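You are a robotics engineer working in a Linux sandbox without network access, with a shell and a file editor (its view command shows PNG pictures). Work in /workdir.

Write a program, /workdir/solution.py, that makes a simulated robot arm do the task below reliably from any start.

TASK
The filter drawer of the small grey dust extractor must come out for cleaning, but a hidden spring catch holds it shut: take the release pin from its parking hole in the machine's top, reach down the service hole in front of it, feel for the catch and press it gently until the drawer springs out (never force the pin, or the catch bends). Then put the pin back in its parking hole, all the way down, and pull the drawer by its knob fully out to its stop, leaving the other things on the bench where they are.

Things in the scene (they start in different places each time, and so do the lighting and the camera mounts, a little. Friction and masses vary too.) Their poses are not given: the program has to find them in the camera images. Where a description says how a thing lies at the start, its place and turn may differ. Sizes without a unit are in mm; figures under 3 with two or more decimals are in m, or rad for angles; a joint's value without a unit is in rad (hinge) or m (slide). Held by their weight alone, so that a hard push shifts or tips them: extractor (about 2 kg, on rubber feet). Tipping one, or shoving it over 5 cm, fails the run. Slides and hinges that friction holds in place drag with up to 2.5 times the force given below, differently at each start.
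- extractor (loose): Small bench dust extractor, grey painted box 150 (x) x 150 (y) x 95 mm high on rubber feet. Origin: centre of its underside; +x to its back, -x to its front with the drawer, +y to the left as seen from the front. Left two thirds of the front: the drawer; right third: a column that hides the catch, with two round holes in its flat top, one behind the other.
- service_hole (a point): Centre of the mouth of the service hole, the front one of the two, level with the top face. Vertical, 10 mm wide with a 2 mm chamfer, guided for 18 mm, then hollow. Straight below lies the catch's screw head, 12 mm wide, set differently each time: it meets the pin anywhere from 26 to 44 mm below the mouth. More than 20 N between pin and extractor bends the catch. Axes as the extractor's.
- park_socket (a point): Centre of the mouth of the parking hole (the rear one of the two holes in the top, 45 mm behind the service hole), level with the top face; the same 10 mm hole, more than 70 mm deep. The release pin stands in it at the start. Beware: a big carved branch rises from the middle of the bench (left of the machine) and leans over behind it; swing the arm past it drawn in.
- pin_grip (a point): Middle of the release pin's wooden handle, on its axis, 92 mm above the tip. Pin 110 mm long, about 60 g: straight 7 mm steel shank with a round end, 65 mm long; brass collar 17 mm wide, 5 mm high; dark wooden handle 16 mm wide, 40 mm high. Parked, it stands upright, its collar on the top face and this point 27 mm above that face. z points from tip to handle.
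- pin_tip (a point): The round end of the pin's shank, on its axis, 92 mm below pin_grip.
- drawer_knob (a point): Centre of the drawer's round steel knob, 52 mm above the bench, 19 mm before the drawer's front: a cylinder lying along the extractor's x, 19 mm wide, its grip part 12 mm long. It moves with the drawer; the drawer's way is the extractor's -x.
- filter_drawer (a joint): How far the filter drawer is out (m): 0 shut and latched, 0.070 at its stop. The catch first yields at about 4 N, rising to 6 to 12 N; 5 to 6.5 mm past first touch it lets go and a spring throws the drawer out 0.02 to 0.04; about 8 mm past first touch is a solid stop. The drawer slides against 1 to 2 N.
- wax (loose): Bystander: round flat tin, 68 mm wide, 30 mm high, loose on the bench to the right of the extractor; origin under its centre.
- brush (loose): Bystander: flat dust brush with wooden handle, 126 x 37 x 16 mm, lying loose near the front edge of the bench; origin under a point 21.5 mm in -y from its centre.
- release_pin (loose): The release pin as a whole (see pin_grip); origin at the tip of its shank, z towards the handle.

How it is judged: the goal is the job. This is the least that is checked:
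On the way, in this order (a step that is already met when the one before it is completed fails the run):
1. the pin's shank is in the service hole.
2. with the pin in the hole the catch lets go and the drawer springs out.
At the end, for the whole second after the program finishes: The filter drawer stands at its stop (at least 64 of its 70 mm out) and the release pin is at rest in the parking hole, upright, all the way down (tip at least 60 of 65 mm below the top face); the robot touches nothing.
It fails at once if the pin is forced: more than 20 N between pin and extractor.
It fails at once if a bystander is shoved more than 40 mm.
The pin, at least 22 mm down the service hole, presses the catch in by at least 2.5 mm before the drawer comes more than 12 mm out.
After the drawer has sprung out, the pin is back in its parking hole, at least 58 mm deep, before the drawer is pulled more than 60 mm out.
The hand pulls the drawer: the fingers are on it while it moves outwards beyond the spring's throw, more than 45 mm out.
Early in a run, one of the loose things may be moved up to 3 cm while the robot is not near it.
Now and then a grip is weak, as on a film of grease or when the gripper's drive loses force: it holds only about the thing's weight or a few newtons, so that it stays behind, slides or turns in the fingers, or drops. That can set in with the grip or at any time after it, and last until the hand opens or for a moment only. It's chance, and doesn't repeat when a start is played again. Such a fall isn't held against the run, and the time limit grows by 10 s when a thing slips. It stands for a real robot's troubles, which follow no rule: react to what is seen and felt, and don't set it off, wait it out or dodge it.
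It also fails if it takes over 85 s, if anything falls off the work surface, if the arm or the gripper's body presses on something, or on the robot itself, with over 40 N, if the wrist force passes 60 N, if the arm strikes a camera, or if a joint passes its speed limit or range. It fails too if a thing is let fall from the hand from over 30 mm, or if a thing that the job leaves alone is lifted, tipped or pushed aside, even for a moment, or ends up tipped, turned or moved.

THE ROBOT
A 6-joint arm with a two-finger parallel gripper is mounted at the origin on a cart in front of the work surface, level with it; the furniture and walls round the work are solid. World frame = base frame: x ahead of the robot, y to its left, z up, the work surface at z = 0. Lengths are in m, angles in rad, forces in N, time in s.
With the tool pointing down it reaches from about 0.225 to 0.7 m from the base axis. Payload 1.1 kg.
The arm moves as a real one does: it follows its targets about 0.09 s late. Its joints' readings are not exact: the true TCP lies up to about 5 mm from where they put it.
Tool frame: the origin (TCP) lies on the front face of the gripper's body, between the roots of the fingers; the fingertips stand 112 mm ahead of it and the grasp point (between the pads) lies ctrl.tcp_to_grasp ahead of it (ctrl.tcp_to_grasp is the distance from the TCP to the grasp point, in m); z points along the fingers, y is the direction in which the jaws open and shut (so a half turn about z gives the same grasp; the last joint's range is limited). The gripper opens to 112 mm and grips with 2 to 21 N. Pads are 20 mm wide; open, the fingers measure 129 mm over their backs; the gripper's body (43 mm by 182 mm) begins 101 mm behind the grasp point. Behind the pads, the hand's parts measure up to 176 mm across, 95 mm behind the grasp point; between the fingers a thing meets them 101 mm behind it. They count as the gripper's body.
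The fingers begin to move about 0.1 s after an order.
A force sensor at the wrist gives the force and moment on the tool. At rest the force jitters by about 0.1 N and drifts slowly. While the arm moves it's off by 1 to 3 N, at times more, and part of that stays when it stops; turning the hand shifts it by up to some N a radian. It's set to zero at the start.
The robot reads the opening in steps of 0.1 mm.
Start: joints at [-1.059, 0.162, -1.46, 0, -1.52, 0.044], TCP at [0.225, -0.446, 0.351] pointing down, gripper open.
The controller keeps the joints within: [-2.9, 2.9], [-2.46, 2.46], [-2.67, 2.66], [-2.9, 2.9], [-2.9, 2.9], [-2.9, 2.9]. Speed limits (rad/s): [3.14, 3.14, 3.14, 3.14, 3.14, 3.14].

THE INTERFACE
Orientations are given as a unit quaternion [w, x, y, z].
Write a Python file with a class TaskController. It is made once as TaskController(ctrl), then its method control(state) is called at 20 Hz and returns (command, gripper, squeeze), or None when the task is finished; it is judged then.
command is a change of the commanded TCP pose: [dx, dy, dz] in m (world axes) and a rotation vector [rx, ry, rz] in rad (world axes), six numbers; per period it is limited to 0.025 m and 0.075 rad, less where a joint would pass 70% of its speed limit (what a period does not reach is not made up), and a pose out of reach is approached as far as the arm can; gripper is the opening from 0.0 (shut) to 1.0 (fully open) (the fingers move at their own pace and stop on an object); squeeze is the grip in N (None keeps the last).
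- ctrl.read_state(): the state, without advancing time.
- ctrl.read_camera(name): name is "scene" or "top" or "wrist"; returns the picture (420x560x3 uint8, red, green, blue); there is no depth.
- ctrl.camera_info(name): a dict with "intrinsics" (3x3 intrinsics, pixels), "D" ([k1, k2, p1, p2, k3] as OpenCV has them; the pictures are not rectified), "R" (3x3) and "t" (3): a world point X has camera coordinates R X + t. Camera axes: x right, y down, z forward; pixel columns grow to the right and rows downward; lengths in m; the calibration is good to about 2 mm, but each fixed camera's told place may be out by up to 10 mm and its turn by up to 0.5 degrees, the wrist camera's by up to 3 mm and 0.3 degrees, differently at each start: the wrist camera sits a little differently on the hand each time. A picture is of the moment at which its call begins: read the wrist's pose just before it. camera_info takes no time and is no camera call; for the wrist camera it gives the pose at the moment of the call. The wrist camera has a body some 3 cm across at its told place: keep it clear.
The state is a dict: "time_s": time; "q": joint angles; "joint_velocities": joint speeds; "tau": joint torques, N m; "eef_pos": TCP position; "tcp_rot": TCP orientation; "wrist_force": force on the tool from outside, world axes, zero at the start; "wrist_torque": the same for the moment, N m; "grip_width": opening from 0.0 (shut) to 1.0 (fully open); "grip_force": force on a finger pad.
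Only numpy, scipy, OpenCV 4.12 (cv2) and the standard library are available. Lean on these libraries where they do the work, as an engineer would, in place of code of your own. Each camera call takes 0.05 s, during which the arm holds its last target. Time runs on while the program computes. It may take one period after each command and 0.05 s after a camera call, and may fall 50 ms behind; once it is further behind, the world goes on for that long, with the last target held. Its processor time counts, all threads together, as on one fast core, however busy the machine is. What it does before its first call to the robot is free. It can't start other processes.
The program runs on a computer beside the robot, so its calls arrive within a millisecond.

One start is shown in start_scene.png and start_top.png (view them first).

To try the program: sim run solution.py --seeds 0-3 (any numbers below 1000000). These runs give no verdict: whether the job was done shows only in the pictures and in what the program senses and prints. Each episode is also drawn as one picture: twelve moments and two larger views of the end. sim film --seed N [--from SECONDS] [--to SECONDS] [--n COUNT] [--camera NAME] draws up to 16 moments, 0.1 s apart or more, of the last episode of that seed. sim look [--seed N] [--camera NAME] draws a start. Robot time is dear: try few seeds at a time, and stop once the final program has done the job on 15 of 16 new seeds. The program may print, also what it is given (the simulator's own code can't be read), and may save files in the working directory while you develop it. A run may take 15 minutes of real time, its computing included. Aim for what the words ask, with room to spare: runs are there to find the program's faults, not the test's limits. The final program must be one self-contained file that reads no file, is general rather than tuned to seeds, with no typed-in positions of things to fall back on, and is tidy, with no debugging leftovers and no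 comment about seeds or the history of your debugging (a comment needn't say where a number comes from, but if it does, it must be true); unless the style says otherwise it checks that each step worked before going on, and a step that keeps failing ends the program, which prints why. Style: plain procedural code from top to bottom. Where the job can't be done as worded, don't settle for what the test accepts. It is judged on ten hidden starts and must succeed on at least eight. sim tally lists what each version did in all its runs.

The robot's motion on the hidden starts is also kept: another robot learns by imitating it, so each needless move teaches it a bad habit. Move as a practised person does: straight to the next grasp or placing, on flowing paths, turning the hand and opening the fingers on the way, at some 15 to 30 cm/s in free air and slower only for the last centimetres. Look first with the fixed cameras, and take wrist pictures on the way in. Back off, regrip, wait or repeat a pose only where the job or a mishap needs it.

```bash
cd /workdir; ls -la; sim --help; nproc; python3 -c "import cv2,scipy;print(cv2.__version__,scipy.__version__)"
```

View /workdir/start_scene.png

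View /workdir/start_top.png

```text
total 744
drwxr-xr-x  3 agent agent   4096 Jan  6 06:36 .
drwxr-xr-x 23 root  root    4096 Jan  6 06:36 ..
drwxr-xr-x  2 agent agent   4096 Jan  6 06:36 pics
-rw-r--r--  1 agent agent 344594 Jan  1  1970 start_scene.png
-rw-r--r--  1 agent agent 401112 Jan  1  1970 start_top.png
usage: sim [-h] {run,look,film,tally} ...

positional arguments:
  {run,look,film,tally}

options:
  -h, --help            show this help message and exit
4
4.12.0 1.16.1
```

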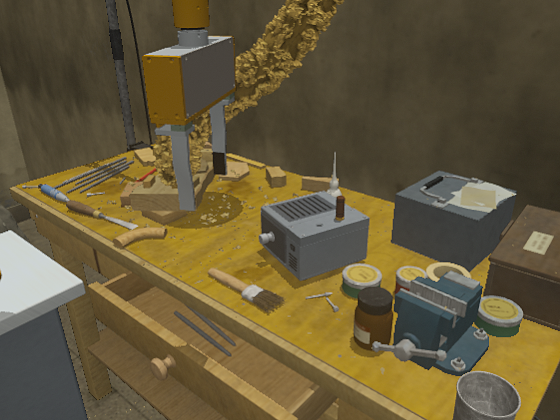

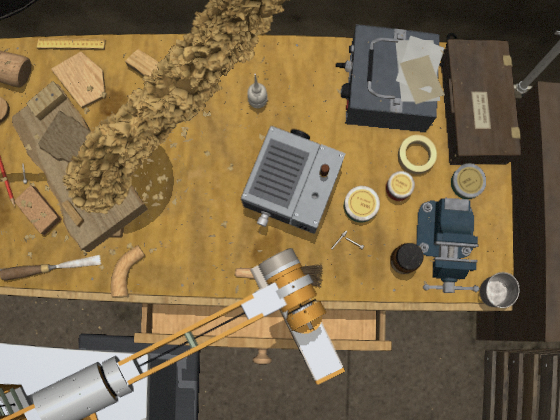

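```bash
cd /workdir; ls pics; for c in run look film tally; do sim $c --help; done
cat > probe.py <<'E'
import numpy as np, cv2, pickle, time
class TaskController:
    def __init__(s, ctrl):
        s.c=ctrl
        st=ctrl.read_state(); print(st, ctrl.tcp_to_grasp, [a for a in dir(ctrl) if a[0]!='_'])
        d={'st':st}
        for n in ['scene','top','wrist']:
            i=ctrl.camera_info(n); print(n,i, -np.array(i['R']).T@np.array(i['t']))
            d[n]=(ctrl.read_camera(n),i)
        pickle.dump(d,open('/workdir/data/s%d.pkl'%int(time.time()*1000),'wb'))
    def control(s,st): return None
E
mkdir -p data; sim run probe.py --seeds 0; ls data pics
```

```text
usage: sim run [-h] [--seeds SEEDS] [--film] program

positional arguments:
  program

options:
  -h, --help     show this help message and exit
  --seeds SEEDS
  --film
usage: sim look [-h] [--seed SEED] [--camera CAMERA]

options:
  -h, --help       show this help message and exit
  --seed SEED
  --camera CAMERA
usage: sim film [-h] [--seed SEED] [--from START] [--to STOP] [--n N]
                [--camera CAMERA]

options:
  -h, --help       show this help message and exit
  --seed SEED
  --from START
  --to STOP
  --n N
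  --camera CAMERA
usage: sim tally [-h] [program]

positional arguments:
  program

options:
  -h, --help  show this help message and exit
seed 0: ran (1.45 s)
  peaks (forces smoothed over 0.04 s; joint_speed as a share of its limit): {'wrist_N': 0.01, 'joint_speed': 0.0}
  printed:
    {'time_s': 0.0, 'q': array([-1.05932325,  0.16150289, -1.46652768,  0.00289068, -1.52020925,
            0.04376196]), 'joint_velocities': array([ 0.00014071, -0.00049754, -0.00058886, -0.00025117, -0.00124081,
            0.0002093 ]), 'tau': array([  0.04687953, -11.85220921,   7.71172145,  -0.49698817,
            -0.16471765,   0.02295039]), 'eef_pos': array([ 0.22515201, -0.44473843,  0.34796   ]), 'tcp_rot': array([-0.00287719,  0.8516708 , -0.52406461, -0.00220246]), 'wrist_force': array([0., 0., 0.]), 'wrist_torque': array([-4.17821683e-05, -5.87888456e-04,  3.55619841e-04]), 'grip_force': 0.0, 'grip_width': 0.9999999999999999} 0.101 ['IKError', 'camera_info', 'read_camera', 'read_state', 'tcp_to_grasp']
    scene {'intrinsics': array([[481.49912019,   0.        , 278.08261499],
           [  0.        , 481.49912019, 212.15404131],
           [  0.        ,   0.        ,   1.        ]]), 'D': array([-0.00865353,  0.        ,  0.        ,  0.        ,  0.        ]), 'R': array([[ 0.6365198 , -0.77058478, -0.03227462],
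           [-0.37717842, -0.27451088, -0.88452259],
           [ 0.67273991,  0.57518943, -0.46537956]]), 't': array([-0.59246449,  0.11808863,  0.89845369])} [-0.18276979 -0.94090857  0.50345248]
    top {'intrinsics': array([[728.84720324,   0.        , 277.80024763],
           [  0.        , 728.84720324, 207.67986952],
           [  0.        ,   0.        ,   1.        ]]), 'D': array([-0.3338602,  0.       ,  0.       ,  0.       ,  0.       ]), 'R': array([[-2.19717285e-04, -9.99998368e-01,  1.79315890e-03],
           [-9.88661368e-01, -5.20388368e-05, -1.50162233e-01],
           [ 1.50162081e-01, -1.80582017e-03, -9.88659744e-01]]), 't': array([-0.40784589,  0.43947382,  1.3473681 ])} [ 0.23207758 -0.40538925  1.3988123 ]
    wrist {'intrinsics': array([[322.27073221,   0.        , 281.06173026],
           [  0.        , 322.27073221, 219.25907184],
           [  0.        ,   0.        ,   1.        ]]), 'D': array([-0.03338622,  0.        ,  0.        ,  0.        ,  0.        ]), 'R': array([[-0.89311538, -0.4498254 , -0.00142211],
           [-0.43177399,  0.85637959,  0.28316996],
           [-0.12615917,  0.25351748, -0.95906869]]), 't': array([0.00304388, 0.44055683, 0.55510275])} [ 0.26297083 -0.51664291  0.40763354]
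1 run
data:
s1799217452687.pkl

pics:
```

```bash
cd /workdir; mv data/s1*.pkl data/start0.pkl; sim run probe.py --seeds 1-7 | grep -E "^seed|\} \["; i=1; for f in $(ls data/s1*.pkl); do mv $f data/start$i.pkl; i=$((i+1)); done; ls data pics
cat > mont.py <<'E'
import pickle,cv2,numpy as np
D=[pickle.load(open(f'data/start{i}.pkl','rb')) for i in range(8)]
for n in ['scene','top','wrist']:
    im=[d[n][0][...,::-1] for d in D]
    cv2.imwrite(f'm_{n}.png',np.vstack([np.hstack(im[:3]),np.hstack(im[3:6]),np.hstack(im[6:]+[im[0]*0])]))
E
python3 mont.py
```

View /workdir/m_top.png

View /workdir/m_scene.png

View /workdir/m_wrist.png

```text
seed 1: ran (1.5 s, 0.05 s of it while the program computed)
           [ 0.67819333,  0.57153356, -0.46195584]]), 't': array([-0.59771542,  0.11599061,  0.87043419])} [-0.16486823 -0.92135534  0.50229078]
           [ 0.12616575, -0.0039761 , -0.99200121]]), 't': array([-0.41238706,  0.40838147,  1.3497488 ])} [ 0.22690671 -0.41456991  1.39115257]
           [-0.12616116,  0.25352453, -0.95906657]]), 't': array([0.00304682, 0.44055037, 0.55510622])} [ 0.26297415 -0.5166388   0.40763437]
seed 2: ran (1.5 s, 0.05 s of it while the program computed)
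           [ 6.74527708e-01,  5.68192107e-01, -4.71349235e-01]]), 't': array([-0.59585558,  0.09492878,  0.8997331 ])} [-0.18871654 -0.93798562  0.50807878]
           [ 0.14810018,  0.00371667, -0.98896538]]), 't': array([-0.40564633,  0.43791304,  1.37825661])} [ 0.2166852  -0.4240074   1.42449054]
           [-0.12616116,  0.25352453, -0.95906657]]), 't': array([0.00304732, 0.44054976, 0.5551064 ])} [ 0.26297436 -0.5166381   0.40763472]
seed 3: ran (1.57 s, 0.12 s of it while the program computed)
           [ 0.66461674,  0.5858143 , -0.46379542]]), 't': array([-0.57949563,  0.09184498,  0.89808275])} [-0.17786202 -0.92540612  0.51263235]
           [ 1.33334648e-01,  4.71708495e-04, -9.91070961e-01]]), 't': array([-0.41830225,  0.42377755,  1.37523431])} [ 0.23147007 -0.4241845   1.41856361]
           [-0.12616538,  0.25353393, -0.95906352]]), 't': array([0.00304604, 0.44054227, 0.55511035])} [ 0.26297189 -0.51663745  0.4076344 ]
seed 4: ran (1.5 s, 0.05 s of it while the program computed)
           [ 0.66918434,  0.55308763, -0.49627249]]), 't': array([-0.59680866,  0.10064996,  0.88328528])} [-0.17180128 -0.91580888  0.52752467]
           [ 0.15204751, -0.00876951, -0.98833428]]), 't': array([-0.41333796,  0.45245383,  1.33121863])} [ 0.22991706 -0.41694393  1.38600205]
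           [-0.12616116,  0.25352453, -0.95906657]]), 't': array([0.00304738, 0.44055043, 0.55510616])} [ 0.26297467 -0.51663858  0.40763429]
seed 5: ran (1.5 s, 0.05 s of it while the program computed)
           [ 0.69405988,  0.56846247, -0.44173669]]), 't': array([-0.59249011,  0.14473252,  0.86066572])} [-0.17395825 -0.91072027  0.5030553 ]
           [ 0.15848956, -0.00459303, -0.98734997]]), 't': array([-0.41427041,  0.43680275,  1.36475624])} [ 0.20559284 -0.41748415  1.41718551]
           [-0.12616116,  0.25352453, -0.95906657]]), 't': array([0.00304625, 0.44054971, 0.55510651])} [ 0.2629734  -0.51663856  0.40763483]
seed 6: ran (1.45 s)
           [ 0.67499285,  0.56776456, -0.47119852]]), 't': array([-0.58782923,  0.14239767,  0.87614723])} [-0.16410203 -0.90966719  0.52823328]
           [ 1.44361728e-01,  2.98558206e-03, -9.89520479e-01]]), 't': array([-0.44136855,  0.4035681 ,  1.3768059 ])} [ 0.21160415 -0.4352093   1.42094491]
           [-0.12615917,  0.25351748, -0.95906869]]), 't': array([0.00304514, 0.44055723, 0.5551025 ])} [ 0.26297209 -0.51664262  0.40763319]
seed 7: ran (1.45 s)
           [ 0.70573208,  0.5597688 , -0.43428231]]), 't': array([-0.60404554,  0.14076351,  0.8769077 ])} [-0.19777059 -0.93093761  0.49788999]
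           [ 0.13692451, -0.02694479, -0.99021496]]), 't': array([-0.43953371,  0.41988177,  1.33321977])} [ 0.22722105 -0.40775828  1.38890941]
           [-0.12615917,  0.25351748, -0.95906869]]), 't': array([0.00304713, 0.44055804, 0.55510205])} [ 0.26297416 -0.51664231  0.40763253]
data:
start0.pkl
start1.pkl
start2.pkl
start3.pkl
start4.pkl
start5.pkl
start6.pkl
start7.pkl

pics:
```

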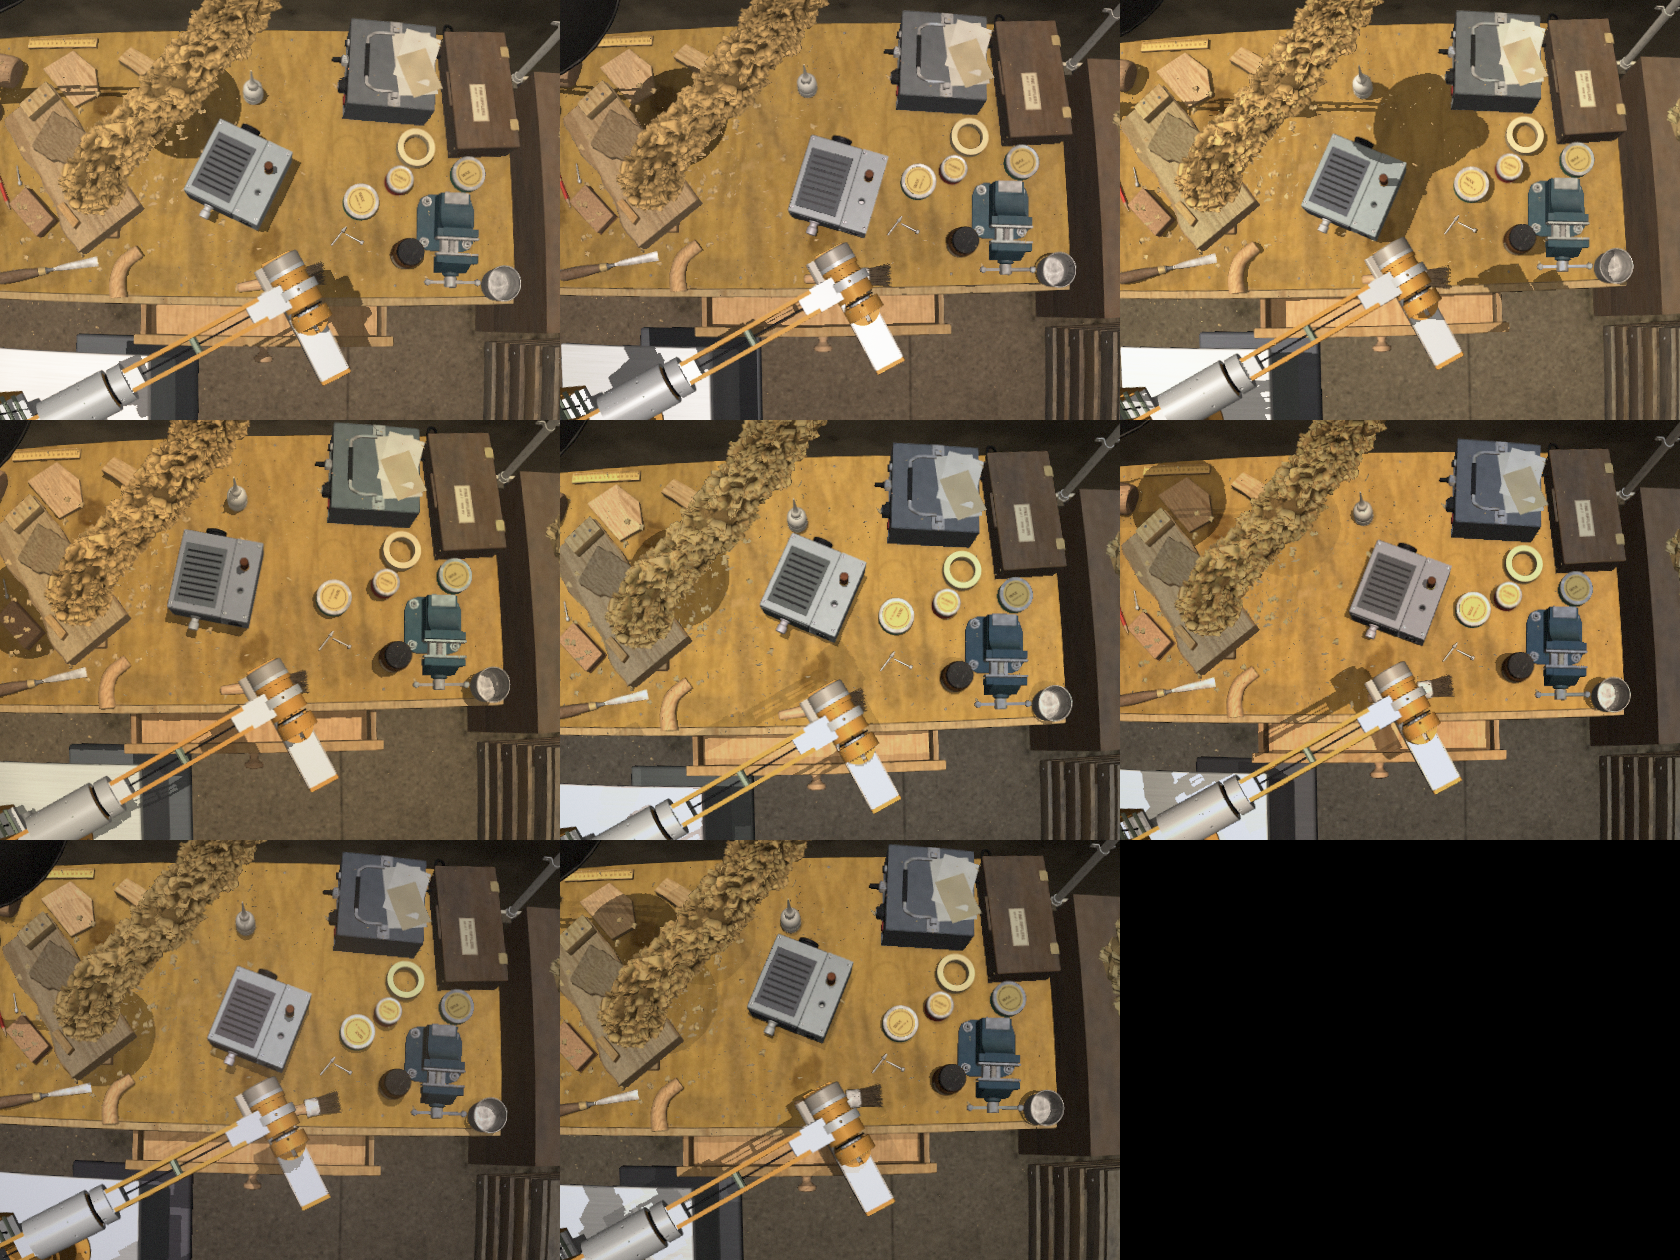

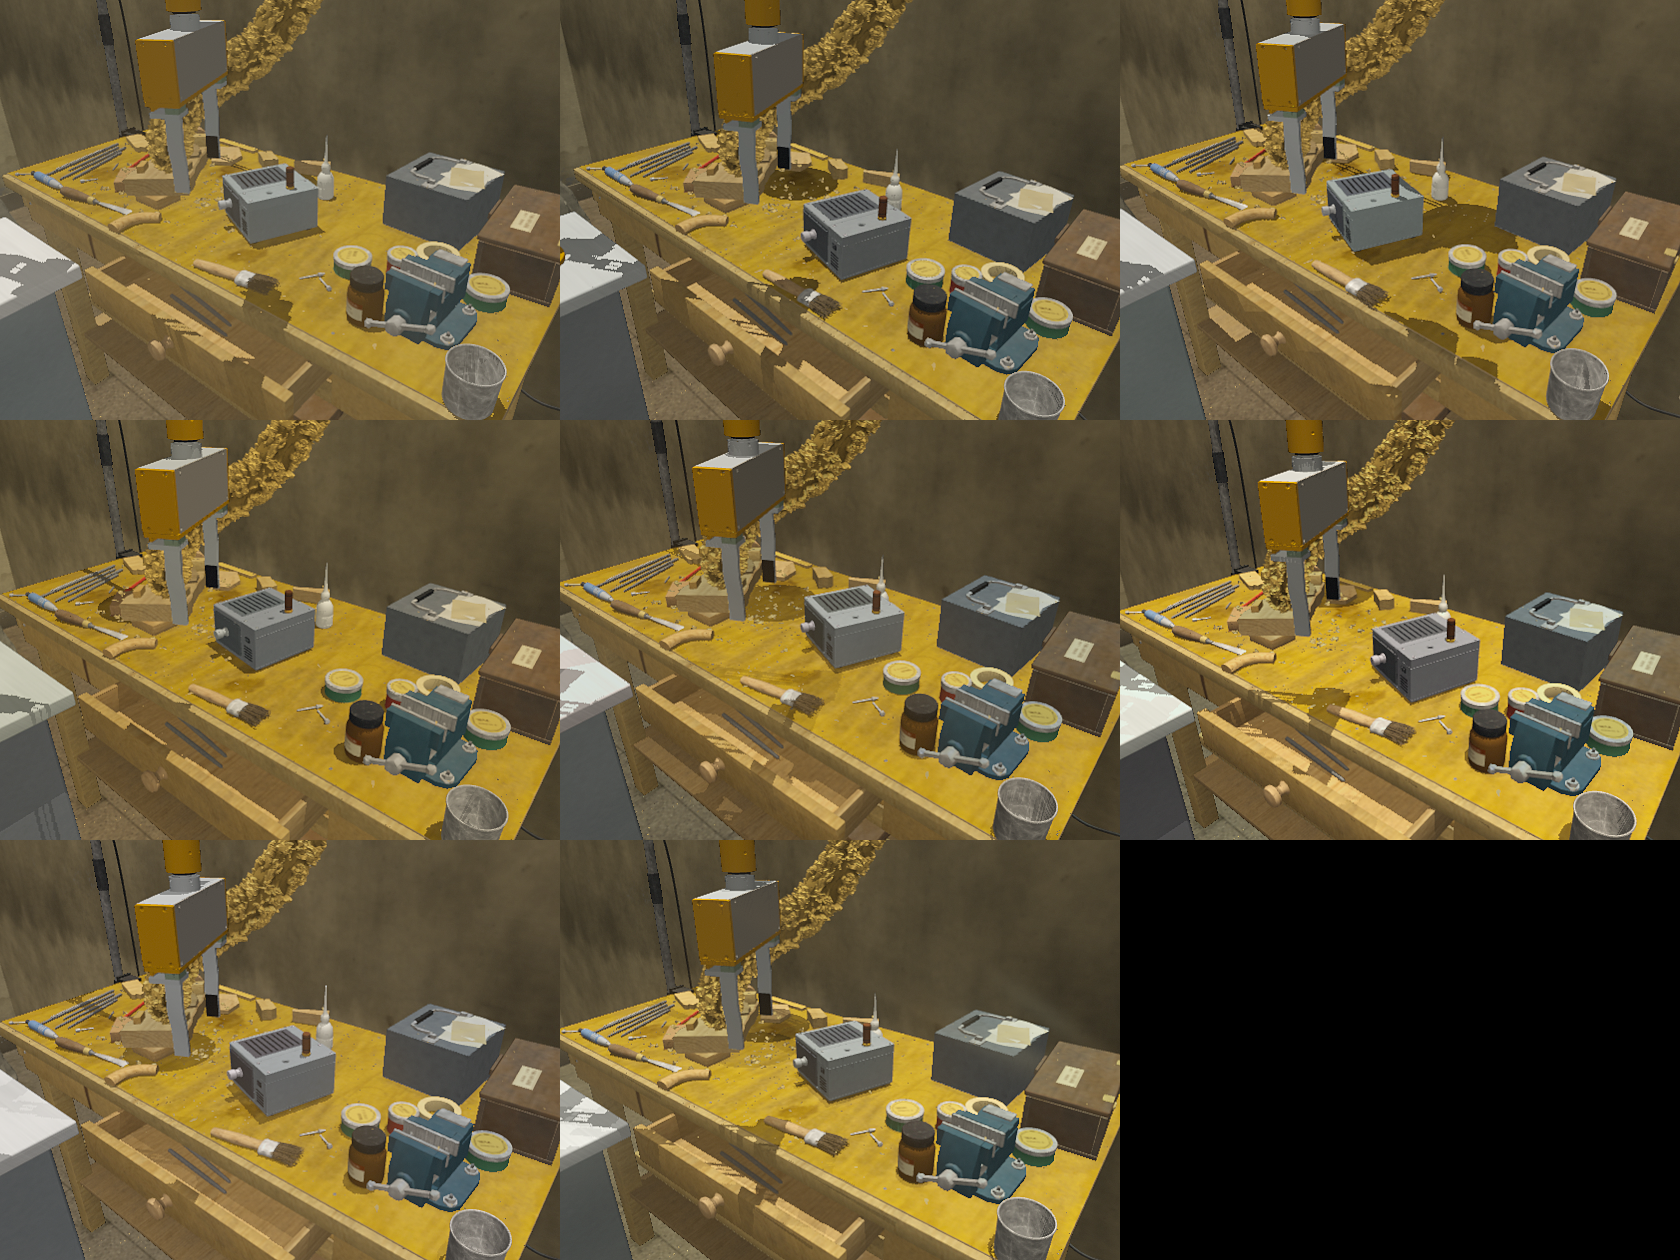

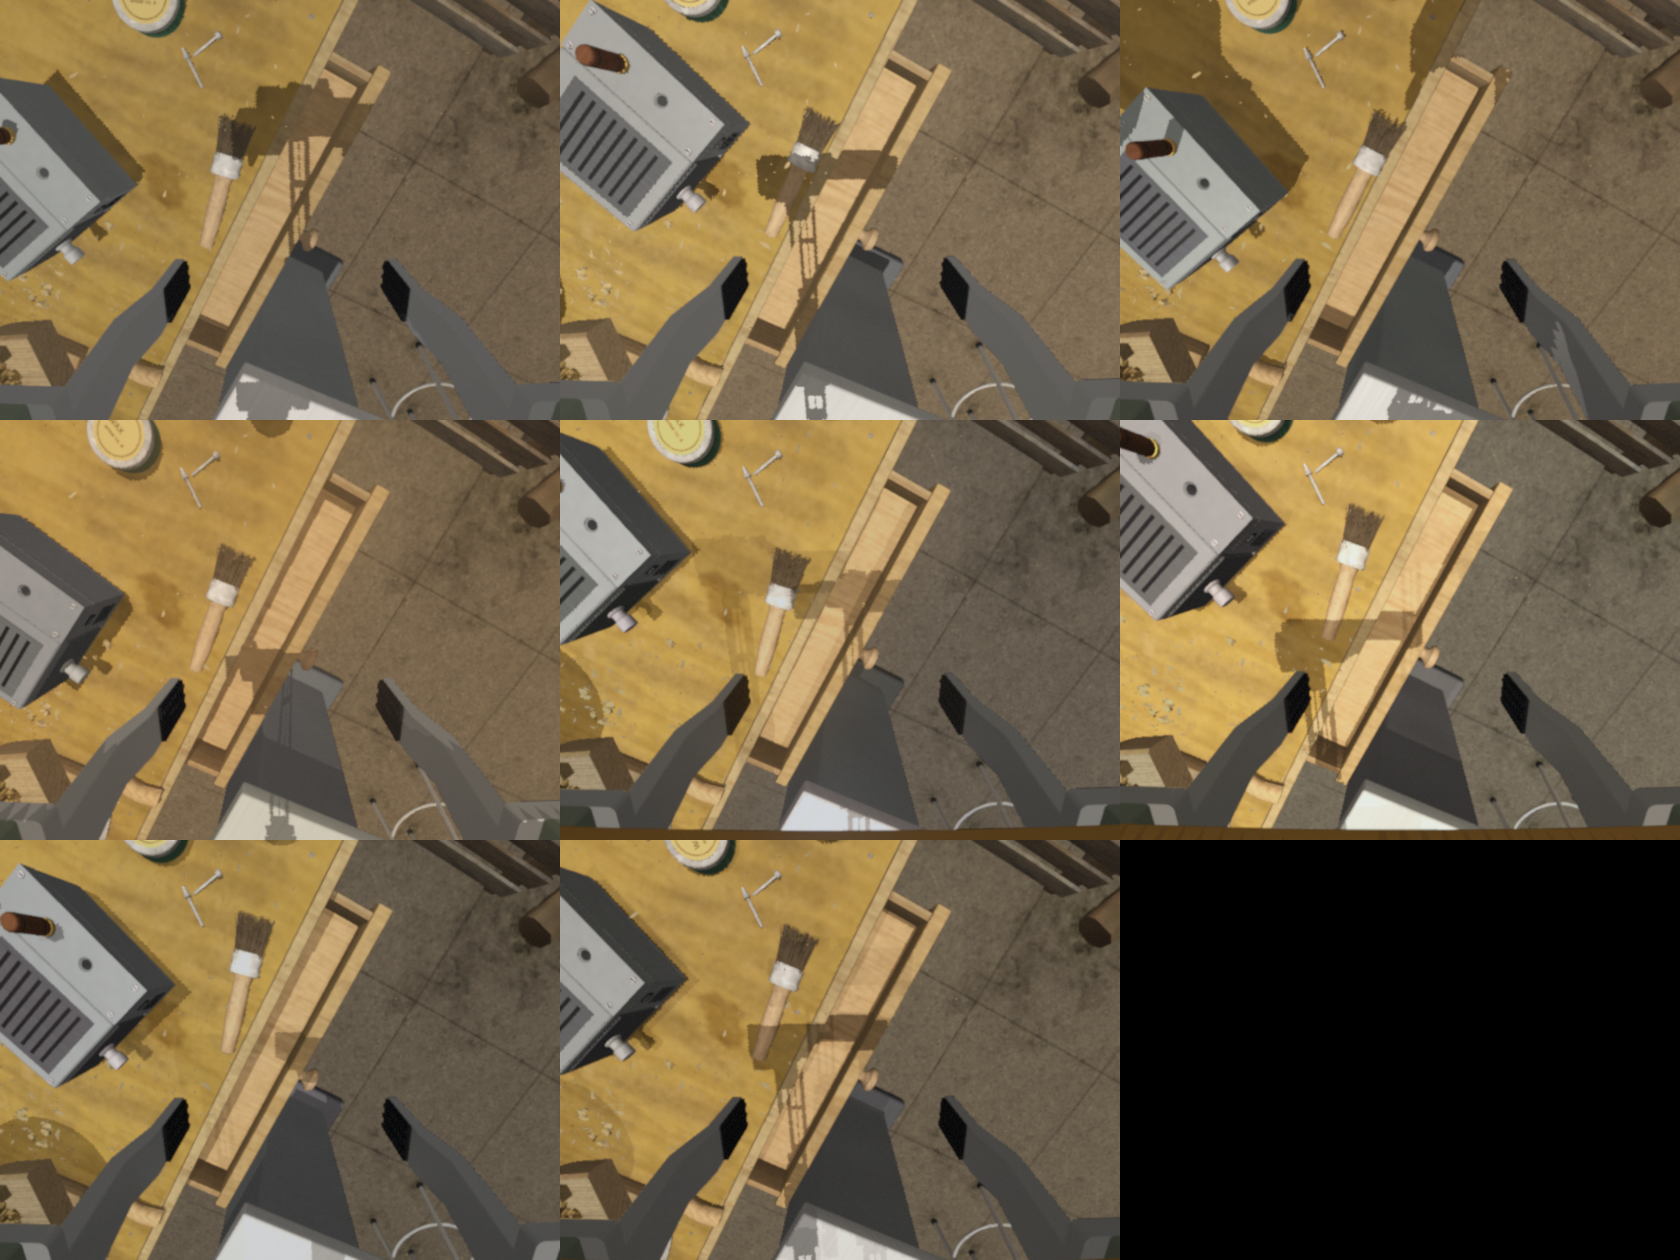

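```bash
cd /workdir; cat > util.py <<'E'
import pickle,cv2,numpy as np
from scipy.spatial.transform import Rotation as Rot
def proj(info,P):
    P=np.asarray(P,float).reshape(-1,3)
    c=P@info['R'].T+info['t']; x=c[:,:2]/c[:,2:]; r2=(x**2).sum(1,keepdims=True)
    K=info['intrinsics']; return x*(1+info['D'][0]*r2)*K[0,0]+K[:2,2]
def rect(img,info,c,yaw,z,half,res):
    n=int(2*half/res); u=(np.arange(n)-n/2+.5)*res
    Y,X=np.meshgrid(-u,-u)
    P=np.stack([c[0]+np.cos(yaw)*X-np.sin(yaw)*Y,c[1]+np.sin(yaw)*X+np.cos(yaw)*Y,X*0+z],-1)
    m=proj(info,P).reshape(n,n,2).astype(np.float32)
    return cv2.remap(img,m,None,cv2.INTER_CUBIC)
E
cat > a.py <<'E'
from util import *
D=[pickle.load(open(f'data/start{i}.pkl','rb')) for i in range(8)]
im=[rect(*d['top'],(.45,-.40),0,.095,.2,.001)[...,::-1] for d in D]
cv2.imwrite('a.png',np.vstack([np.hstack(im[:4]),np.hstack(im[4:])]))
d=D[1]
cv2.imwrite('b.png',np.hstack([cv2.resize(d['scene'][0][150:300,220:380,::-1],None,fx=5,fy=5,interpolation=cv2.INTER_CUBIC),cv2.resize(d['wrist'][0][0:250,0:200,::-1],None,fx=3,fy=3,interpolation=cv2.INTER_CUBIC)]))
st=d['st'];R=Rot.from_quat(st['tcp_rot'],scalar_first=True).as_matrix();i=d['wrist'][1]
print(R,R.T@(-i['R'].T@i['t']-st['eef_pos']),i['R']@R)
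for d in D: print(d['wrist'][1]['intrinsics'].ravel(),d['wrist'][1]['D'])
E
python3 a.py
```

View /workdir/a.png

View /workdir/b.png

```text
[[ 4.50701489e-01 -8.92674422e-01 -7.37194213e-04]
 [-8.92649062e-01 -4.50694639e-01  7.21072075e-03]
 [-6.76907546e-03 -2.59182685e-03 -9.99973731e-01]] [ 0.08082201 -0.00150966 -0.06022155] [[-9.78108611e-04  9.99998849e-01 -1.15986736e-03]
 [-9.60959375e-01 -1.26084388e-03 -2.76686629e-01]
 [-2.76687773e-01  8.43955837e-04  9.60959502e-01]]
[322.27073221   0.         281.06173026   0.         322.27073221
 219.25907184   0.           0.           1.        ] [-0.03338622  0.          0.          0.          0.        ]
[322.27073221   0.         281.06173026   0.         322.27073221
 219.25907184   0.           0.           1.        ] [-0.03338622  0.          0.          0.          0.        ]
[322.27073221   0.         281.06173026   0.         322.27073221
 219.25907184   0.           0.           1.        ] [-0.03338622  0.          0.          0.          0.        ]
[322.27073221   0.         281.06173026   0.         322.27073221
 219.25907184   0.           0.           1.        ] [-0.03338622  0.          0.          0.          0.        ]
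[322.27073221   0.         281.06173026   0.         322.27073221
 219.25907184   0.           0.           1.        ] [-0.03338622  0.          0.          0.          0.        ]
[322.27073221   0.         281.06173026   0.         322.27073221
 219.25907184   0.           0.           1.        ] [-0.03338622  0.          0.          0.          0.        ]
[322.27073221   0.         281.06173026   0.         322.27073221
 219.25907184   0.           0.           1.        ] [-0.03338622  0.          0.          0.          0.        ]
[322.27073221   0.         281.06173026   0.         322.27073221
 219.25907184   0.           0.           1.        ] [-0.03338622  0.          0.          0.          0.        ]
```

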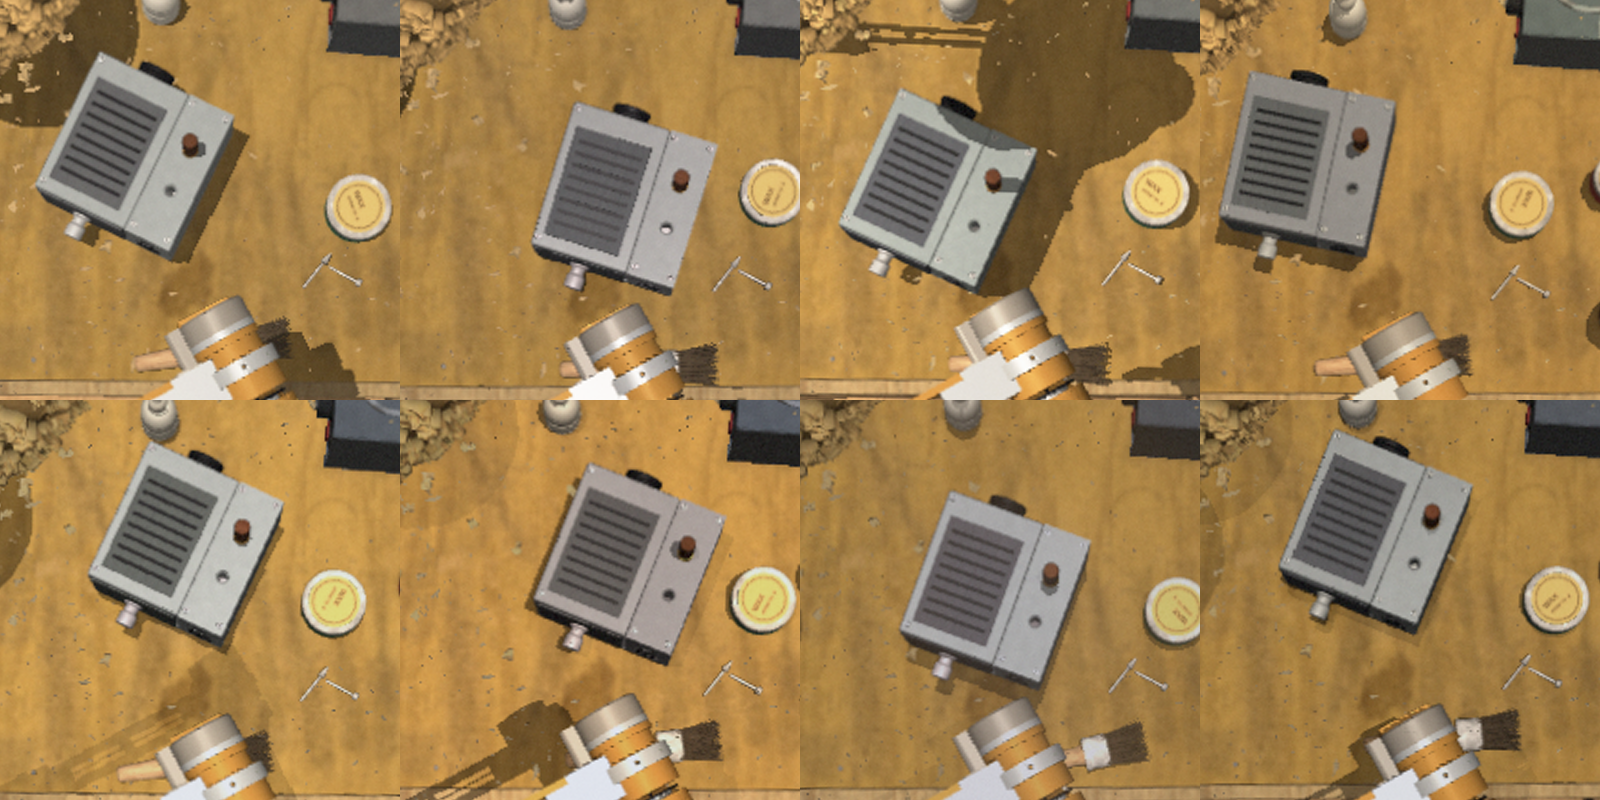

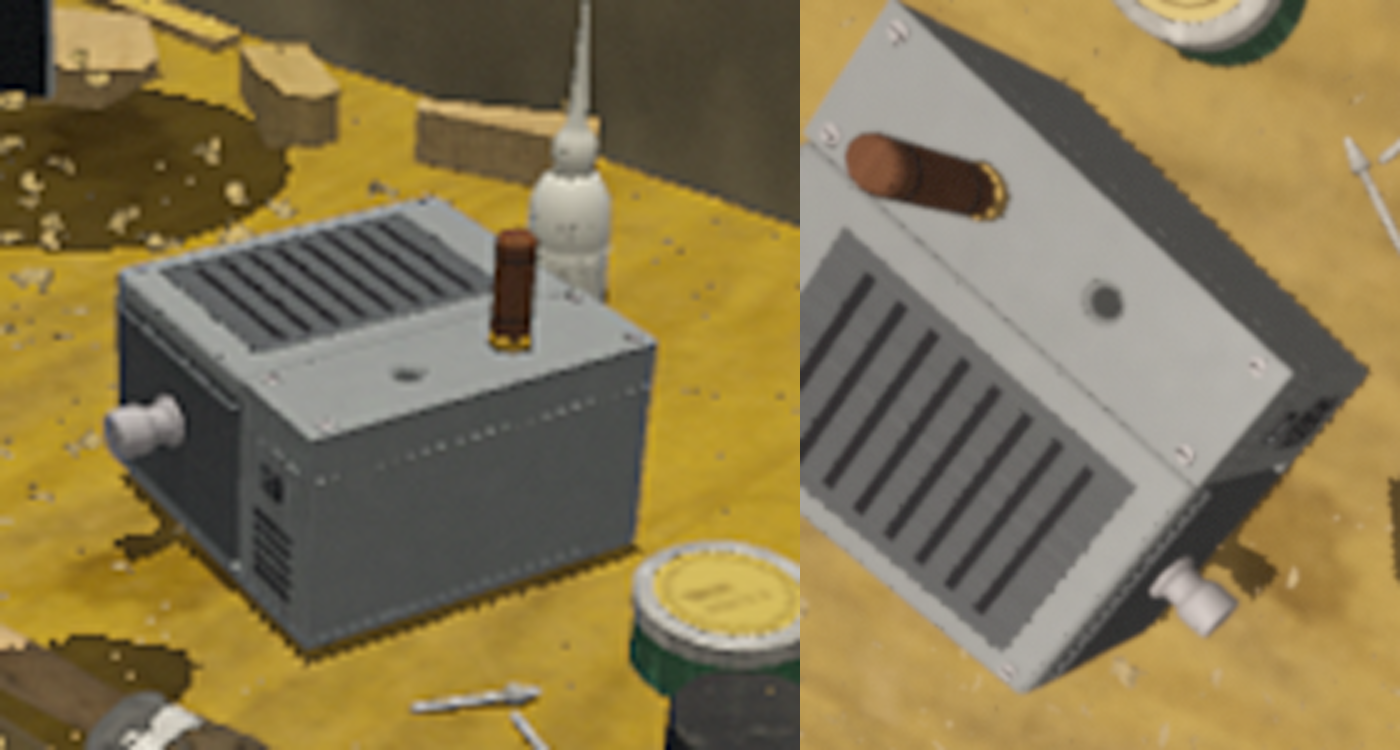

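```bash
cd /workdir; cat > a.py <<'E'
from util import *
import time
D=[pickle.load(open(f'data/start{i}.pkl','rb')) for i in range(8)]
out=[]
for d in D:
    im=rect(*d['top'],(.45,-.40),0,.095,.2,.001)
    hsv=cv2.cvtColor(im,cv2.COLOR_RGB2HSV)
    m=((hsv[...,1]<60)&(hsv[...,2]>30)).astype(np.uint8)
    m=cv2.morphologyEx(cv2.morphologyEx(m,cv2.MORPH_CLOSE,np.ones((3,3))),cv2.MORPH_OPEN,cv2.getStructuringElement(2,(35,35)))
    c=max(cv2.findContours(m,0,1)[0],key=cv2.contourArea); (u,v),(w,h),a=cv2.minAreaRect(c)
    yaw=-np.radians((a+45)%90-45); p=(.45-(v-199.5)*.001+.004,-.4-(u-199.5)*.001)
    print(p,np.degrees(yaw),w,h)
    out.append(rect(*d['top'],p,yaw,.095,.12,.0006)[...,::-1])
cv2.imwrite('a.png',np.vstack([np.hstack(out[:4]),np.hstack(out[4:])]))
# branch triangulation
d=D[1]
def ray(i,uv):
    x=cv2.undistortPoints(np.array([[uv]],float),i['intrinsics'],i['D'])[0,0]
    return -i['R'].T@i['t'], i['R'].T@np.r_[x,1]
for uv in [(100,150),(150,100),(190,50),(235,5)]:
    o,r=ray(d['top'][1],uv)
    print(uv)
    for z in [.1,.2,.3,.4,.5]:
        P=o+r*(z-o[2])/r[2]; print('  ',P.round(2),proj(d['scene'][1],P).round())
E
python3 a.py
```

View /workdir/a.png

```text
(0.4991451110839844, -0.33554528808593753) -25.463342666625977 156.02288818359375 165.0084991455078
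(0.45657742309570315, -0.42340936279296876) -17.300527572631836 149.72486877441406 166.25311279296875
(0.4624280700683594, -0.33805821228027344) -24.443954467773438 155.3416290283203 160.8865966796875
(0.4905124969482422, -0.3081693572998047) -12.171459197998047 152.56993103027344 163.3801727294922
(0.5116240234375, -0.3859623107910157) -25.083595275878906 151.6163787841797 162.3305206298828
(0.49249462890625, -0.428807373046875) -22.036226272583008 149.41500854492188 161.20046997070312
(0.4639306640625, -0.3945656890869141) -19.98310661315918 152.07565307617188 163.35316467285156
(0.5247982330322266, -0.3756770629882813) -22.166345596313477 152.5308380126953 160.6598663330078
(100, 150)
   [ 0.52 -0.09  0.1 ] [[211. 154.]]
   [ 0.5  -0.11  0.2 ] [[209. 117.]]
   [ 0.48 -0.14  0.3 ] [[207.  74.]]
   [ 0.46 -0.17  0.4 ] [[205.  25.]]
   [ 0.43 -0.19  0.5 ] [[202. -33.]]
(150, 100)
   [ 0.62 -0.18  0.1 ] [[267. 154.]]
   [ 0.59 -0.2   0.2 ] [[265. 117.]]
   [ 0.56 -0.22  0.3 ] [[262.  75.]]
   [ 0.53 -0.24  0.4 ] [[259.  26.]]
   [ 0.5  -0.26  0.5 ] [[255. -32.]]
(190, 50)
   [ 0.72 -0.26  0.1 ] [[317. 152.]]
   [ 0.68 -0.27  0.2 ] [[314. 116.]]
   [ 0.64 -0.28  0.3 ] [[311.  74.]]
   [ 0.61 -0.3   0.4 ] [[307.  26.]]
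   [ 0.57 -0.31  0.5 ] [[303. -31.]]
(235, 5)
   [ 0.81 -0.34  0.1 ] [[368. 151.]]
   [ 0.77 -0.35  0.2 ] [[365. 116.]]
   [ 0.72 -0.36  0.3 ] [[361.  75.]]
   [ 0.68 -0.36  0.4 ] [[356.  27.]]
   [ 0.63 -0.37  0.5 ] [[351. -29.]]
```

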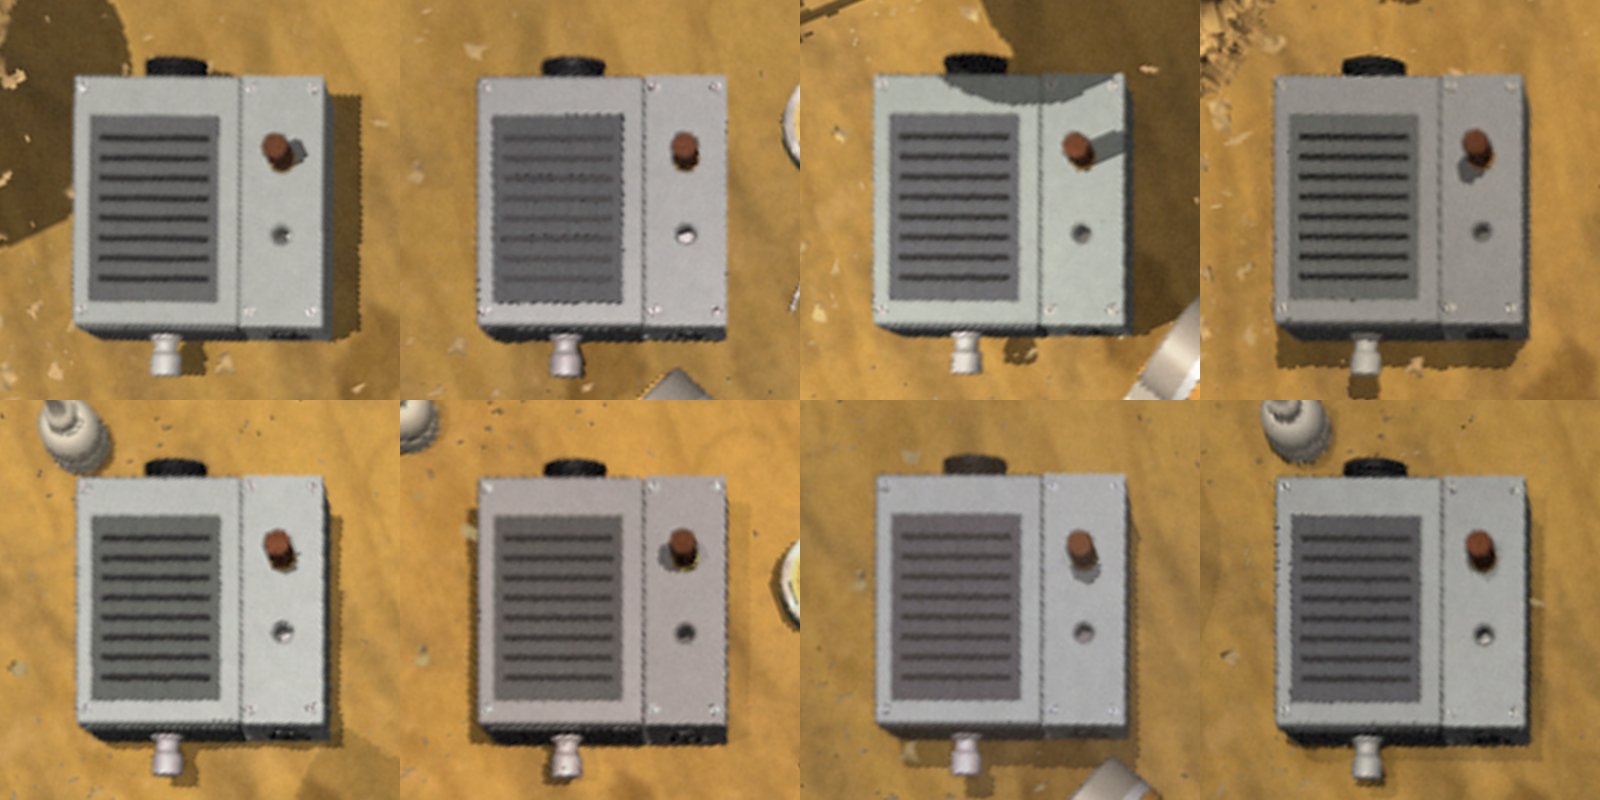

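```bash
cd /workdir; cat > a.py <<'E'
from util import *
d=pickle.load(open('data/start4.pkl','rb'))
cv2.imwrite('a.png',np.hstack([cv2.resize(d['top'][0][:240,:300,::-1],None,fx=3,fy=3),cv2.resize(d['scene'][0][:240,150:400,::-1],None,fx=3,fy=3)]))
E
python3 a.py
```

View /workdir/a.png

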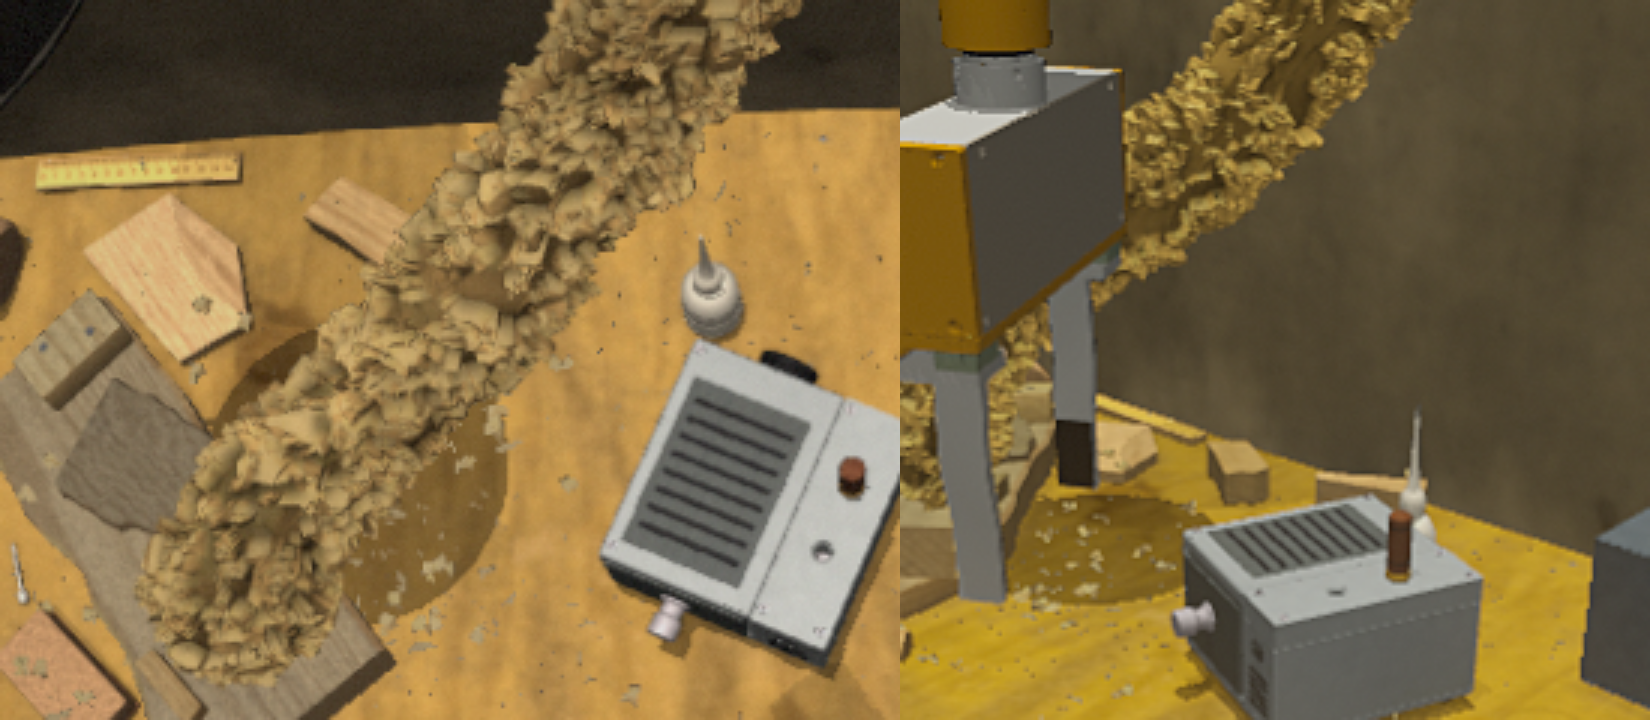

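```bash
cd /workdir; cat > a.py <<'E'
from util import *
d=pickle.load(open('data/start4.pkl','rb'))
pt=np.array([(140,580),(200,450),(320,330),(440,175),(500,120),(550,0),(620,-130),(880,-130),(803,0),(775,50),(740,115),(695,195),(615,250),(550,360),(420,480),(345,560),(330,670),(200,690)])/3
ps=(np.array([(900,500),(900,330),(1120,110),(1200,50),(1230,0),(1310,-130),(1490,-130),(1412,0),(1370,90),(1320,145),(1240,220),(1180,265),(1110,300),(1050,370),(1020,500)])-(900,0))/3+(150,0)
G=np.mgrid[.35:.85:.006,-.5:0:.006,0:.6:.006].reshape(3,-1).T
def ins(p,uv):
    m=np.zeros((800,800),np.uint8);cv2.fillPoly(m,[(p+100).astype(np.int32)],1);q=np.clip(uv+100,0,799).astype(int);return m[q[:,1],q[:,0]]>0
B=G[ins(pt,proj(d['top'][1],G))&ins(ps,proj(d['scene'][1],G))]
for z in np.arange(.15,.55,.05):
    b=B[abs(B[:,2]-z)<.004]
    if len(b):print(round(z,2),b.mean(0).round(3),b.min(0)[:2].round(3),b.max(0)[:2].round(3))
for bx,by,yw in [(.49,-.308,-12),(.53,-.31,-10),(.53,-.31,-28),(.54,-.29,-10),(.525,-.376,-22)]:
    y=np.radians(yw);R=Rot.from_euler('z',y).as_matrix();pin=np.array([bx,by,0])+R@[.025,-.05,0]
    o=[]
    for j in [0,-20,-40,90]:
        Rj=Rot.from_euler('z',y+np.radians(j)).as_matrix();q=(B-pin)@Rj
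        e=np.maximum(np.abs(q-[0,0,.31])-[.091,.022,.085],0);o.append(np.linalg.norm(e,axis=1).min().round(3))
    print(bx,by,yw,o)
E
python3 a.py
```

```text
0.15 [ 0.471 -0.086  0.15 ] [ 0.398 -0.152] [ 0.56 -0.02]
0.2 [ 0.477 -0.108  0.198] [ 0.392 -0.176] [ 0.572 -0.038]
0.25 [ 0.512 -0.16   0.252] [ 0.392 -0.23 ] [ 0.626 -0.08 ]
0.3 [ 0.544 -0.21   0.3  ] [ 0.446 -0.284] [ 0.65  -0.128]
0.35 [ 0.569 -0.255  0.351] [ 0.47  -0.332] [ 0.686 -0.176]
0.4 [ 0.595 -0.297  0.402] [ 0.506 -0.368] [ 0.692 -0.23 ]
0.45 [ 0.61  -0.325  0.45 ] [ 0.524 -0.386] [ 0.71  -0.266]
0.5 [ 0.614 -0.352  0.498] [ 0.536 -0.404] [ 0.692 -0.296]
0.49 -0.308 -12 [np.float64(0.001), np.float64(0.02), np.float64(0.023), np.float64(0.0)]
0.53 -0.31 -10 [np.float64(0.0), np.float64(0.002), np.float64(0.0), np.float64(0.0)]
0.53 -0.31 -28 [np.float64(0.009), np.float64(0.012), np.float64(0.0), np.float64(0.0)]
0.54 -0.29 -10 [np.float64(0.0), np.float64(0.0), np.float64(0.0), np.float64(0.0)]
0.525 -0.376 -22 [np.float64(0.06), np.float64(0.065), np.float64(0.04), np.float64(0.001)]
```

```bash
cd /workdir; cat > probe.py <<'E'
import numpy as np, cv2, pickle, time, sys
sys.path.insert(0,'/workdir')
from scipy.spatial.transform import Rotation as Rot
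def proj(info,P):
    P=np.asarray(P,float).reshape(-1,3)
    c=P@info['R'].T+info['t']; x=c[:,:2]/c[:,2:]; r2=(x**2).sum(1,keepdims=True)
    K=info['intrinsics']; return x*(1+info['D'][0]*r2)*K[0,0]+K[:2,2]
def rect(img,info,c,yaw,z,half,res):
    n=int(2*half/res); u=(np.arange(n)-n/2+.5)*res
    Y,X=np.meshgrid(-u,-u)
    P=np.stack([c[0]+np.cos(yaw)*X-np.sin(yaw)*Y,c[1]+np.sin(yaw)*X+np.cos(yaw)*Y,X*0+z],-1)
    m=proj(info,P).reshape(n,n,2).astype(np.float32)
    return cv2.remap(img,m,None,cv2.INTER_CUBIC)
def hand(yaw,lean): return Rot.from_euler('ZYX',[yaw,lean,np.pi])
class TaskController:
    def __init__(s, ctrl):
        s.c=ctrl; s.log=[]; s.pics=[]; s.g=s.run()
    def pic(s,n):
        st=s.c.read_state(); i=s.c.camera_info(n); im=s.c.read_camera(n); s.pics.append((n,st,i,im)); return im,i
    def move(s,p,R,T,g,wait=8):
        p0,R0=s.p,s.R; rv=(R*R0.inv()).as_rotvec(); n=int(T*20)
        for k in range(1,n+1+wait):
            u=min(k/n,1); u=u*u*u*(10-15*u+6*u*u)
            pn=p0+(p-p0)*u; Rn=Rot.from_rotvec(rv*u)*R0
            c=np.r_[pn-s.p,(Rn*s.R.inv()).as_rotvec()]; s.p,s.R=pn,Rn
            yield c,g,10
    def run(s):
        st=s.c.read_state(); s.p=st['eef_pos'].copy(); s.R=Rot.from_quat(st['tcp_rot'],scalar_first=True)
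        im=rect(*s.pic('top'),(.45,-.40),0,.095,.2,.001)
        hsv=cv2.cvtColor(im,cv2.COLOR_RGB2HSV)
        m=((hsv[...,1]<60)&(hsv[...,2]>30)).astype(np.uint8)
        m=cv2.morphologyEx(cv2.morphologyEx(m,cv2.MORPH_CLOSE,np.ones((3,3))),cv2.MORPH_OPEN,cv2.getStructuringElement(2,(35,35)))
        c=max(cv2.findContours(m,0,1)[0],key=cv2.contourArea); (u,v),(w,h),a=cv2.minAreaRect(c)
        yaw=-np.radians((a+45)%90-45); b=np.array([.45-(v-199.5)*.001+.004,-.4-(u-199.5)*.001,0]); Rb=Rot.from_euler('z',yaw)
        s.box=(b,yaw); s.pic('wrist')
        def at(q,R): return b+Rb.apply(q)-R.apply([0,0,.101])
        R=hand(np.radians(-140),np.radians(15))
        yield from s.move(at([-.04,-.05,.21],R),R,2.2,1.); s.pic('wrist')
        yield from s.move(at([.025,-.05,.195],R),R,.8,.4); s.pic('wrist'); s.pic('scene'); s.pic('top')
        yield from s.move(at([.025,-.05,.165],R),R,.8,.4); s.pic('wrist')
        yield from s.move(at([-.02,-.05,.135],R)+[0,0,.03],R,.8,.14); s.pic('wrist')
        R=hand(yaw,np.radians(-25))
        yield from s.move(at([-.14,.022,.14],R),R,2.8,.5); s.pic('wrist')
        yield from s.move(at([-.125,.022,.08],R),R,.8,.5); s.pic('wrist'); s.pic('scene'); s.pic('top')
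        pickle.dump((s.log,s.pics,s.box),open('/workdir/data/p%d.pkl'%int(time.time()*1000),'wb'))
    def control(s,st):
        r=next(s.g,None); s.log.append((st,s.p,s.R.as_quat())); return r
E
cat > t.py <<'E'
from scipy.spatial.transform import Rotation as Rot
import numpy as np
print(Rot.from_euler('ZYX',[0,.2,np.pi]).as_matrix().round(2))
E
python3 t.py; sim run probe.py --seeds 3 ; sim run probe.py --seeds 5; ls data pics
```

```text
[[ 0.98  0.   -0.2 ]
 [ 0.   -1.   -0.  ]
 [-0.2   0.   -0.98]]
seed 3: ran (12.82 s, 0.32 s of it while the program computed)
  peaks (forces smoothed over 0.04 s; joint_speed as a share of its limit): {'wrist_N': 1.19, 'joint_speed': 0.49}
seed 3 drawn, picture: /workdir/pics/film_9_3.png
1 run
seed 5: ran (12.81 s, 0.31 s of it while the program computed)
  peaks (forces smoothed over 0.04 s; joint_speed as a share of its limit): {'wrist_N': 1.04, 'joint_speed': 0.44}
seed 5 drawn, picture: /workdir/pics/film_10_5.png
1 run
data:
p1799217742908.pkl
p1799217775313.pkl
start0.pkl
start1.pkl
start2.pkl
start3.pkl
start4.pkl
start5.pkl
start6.pkl
start7.pkl

pics:
film_10_5.png
film_9_3.png
```

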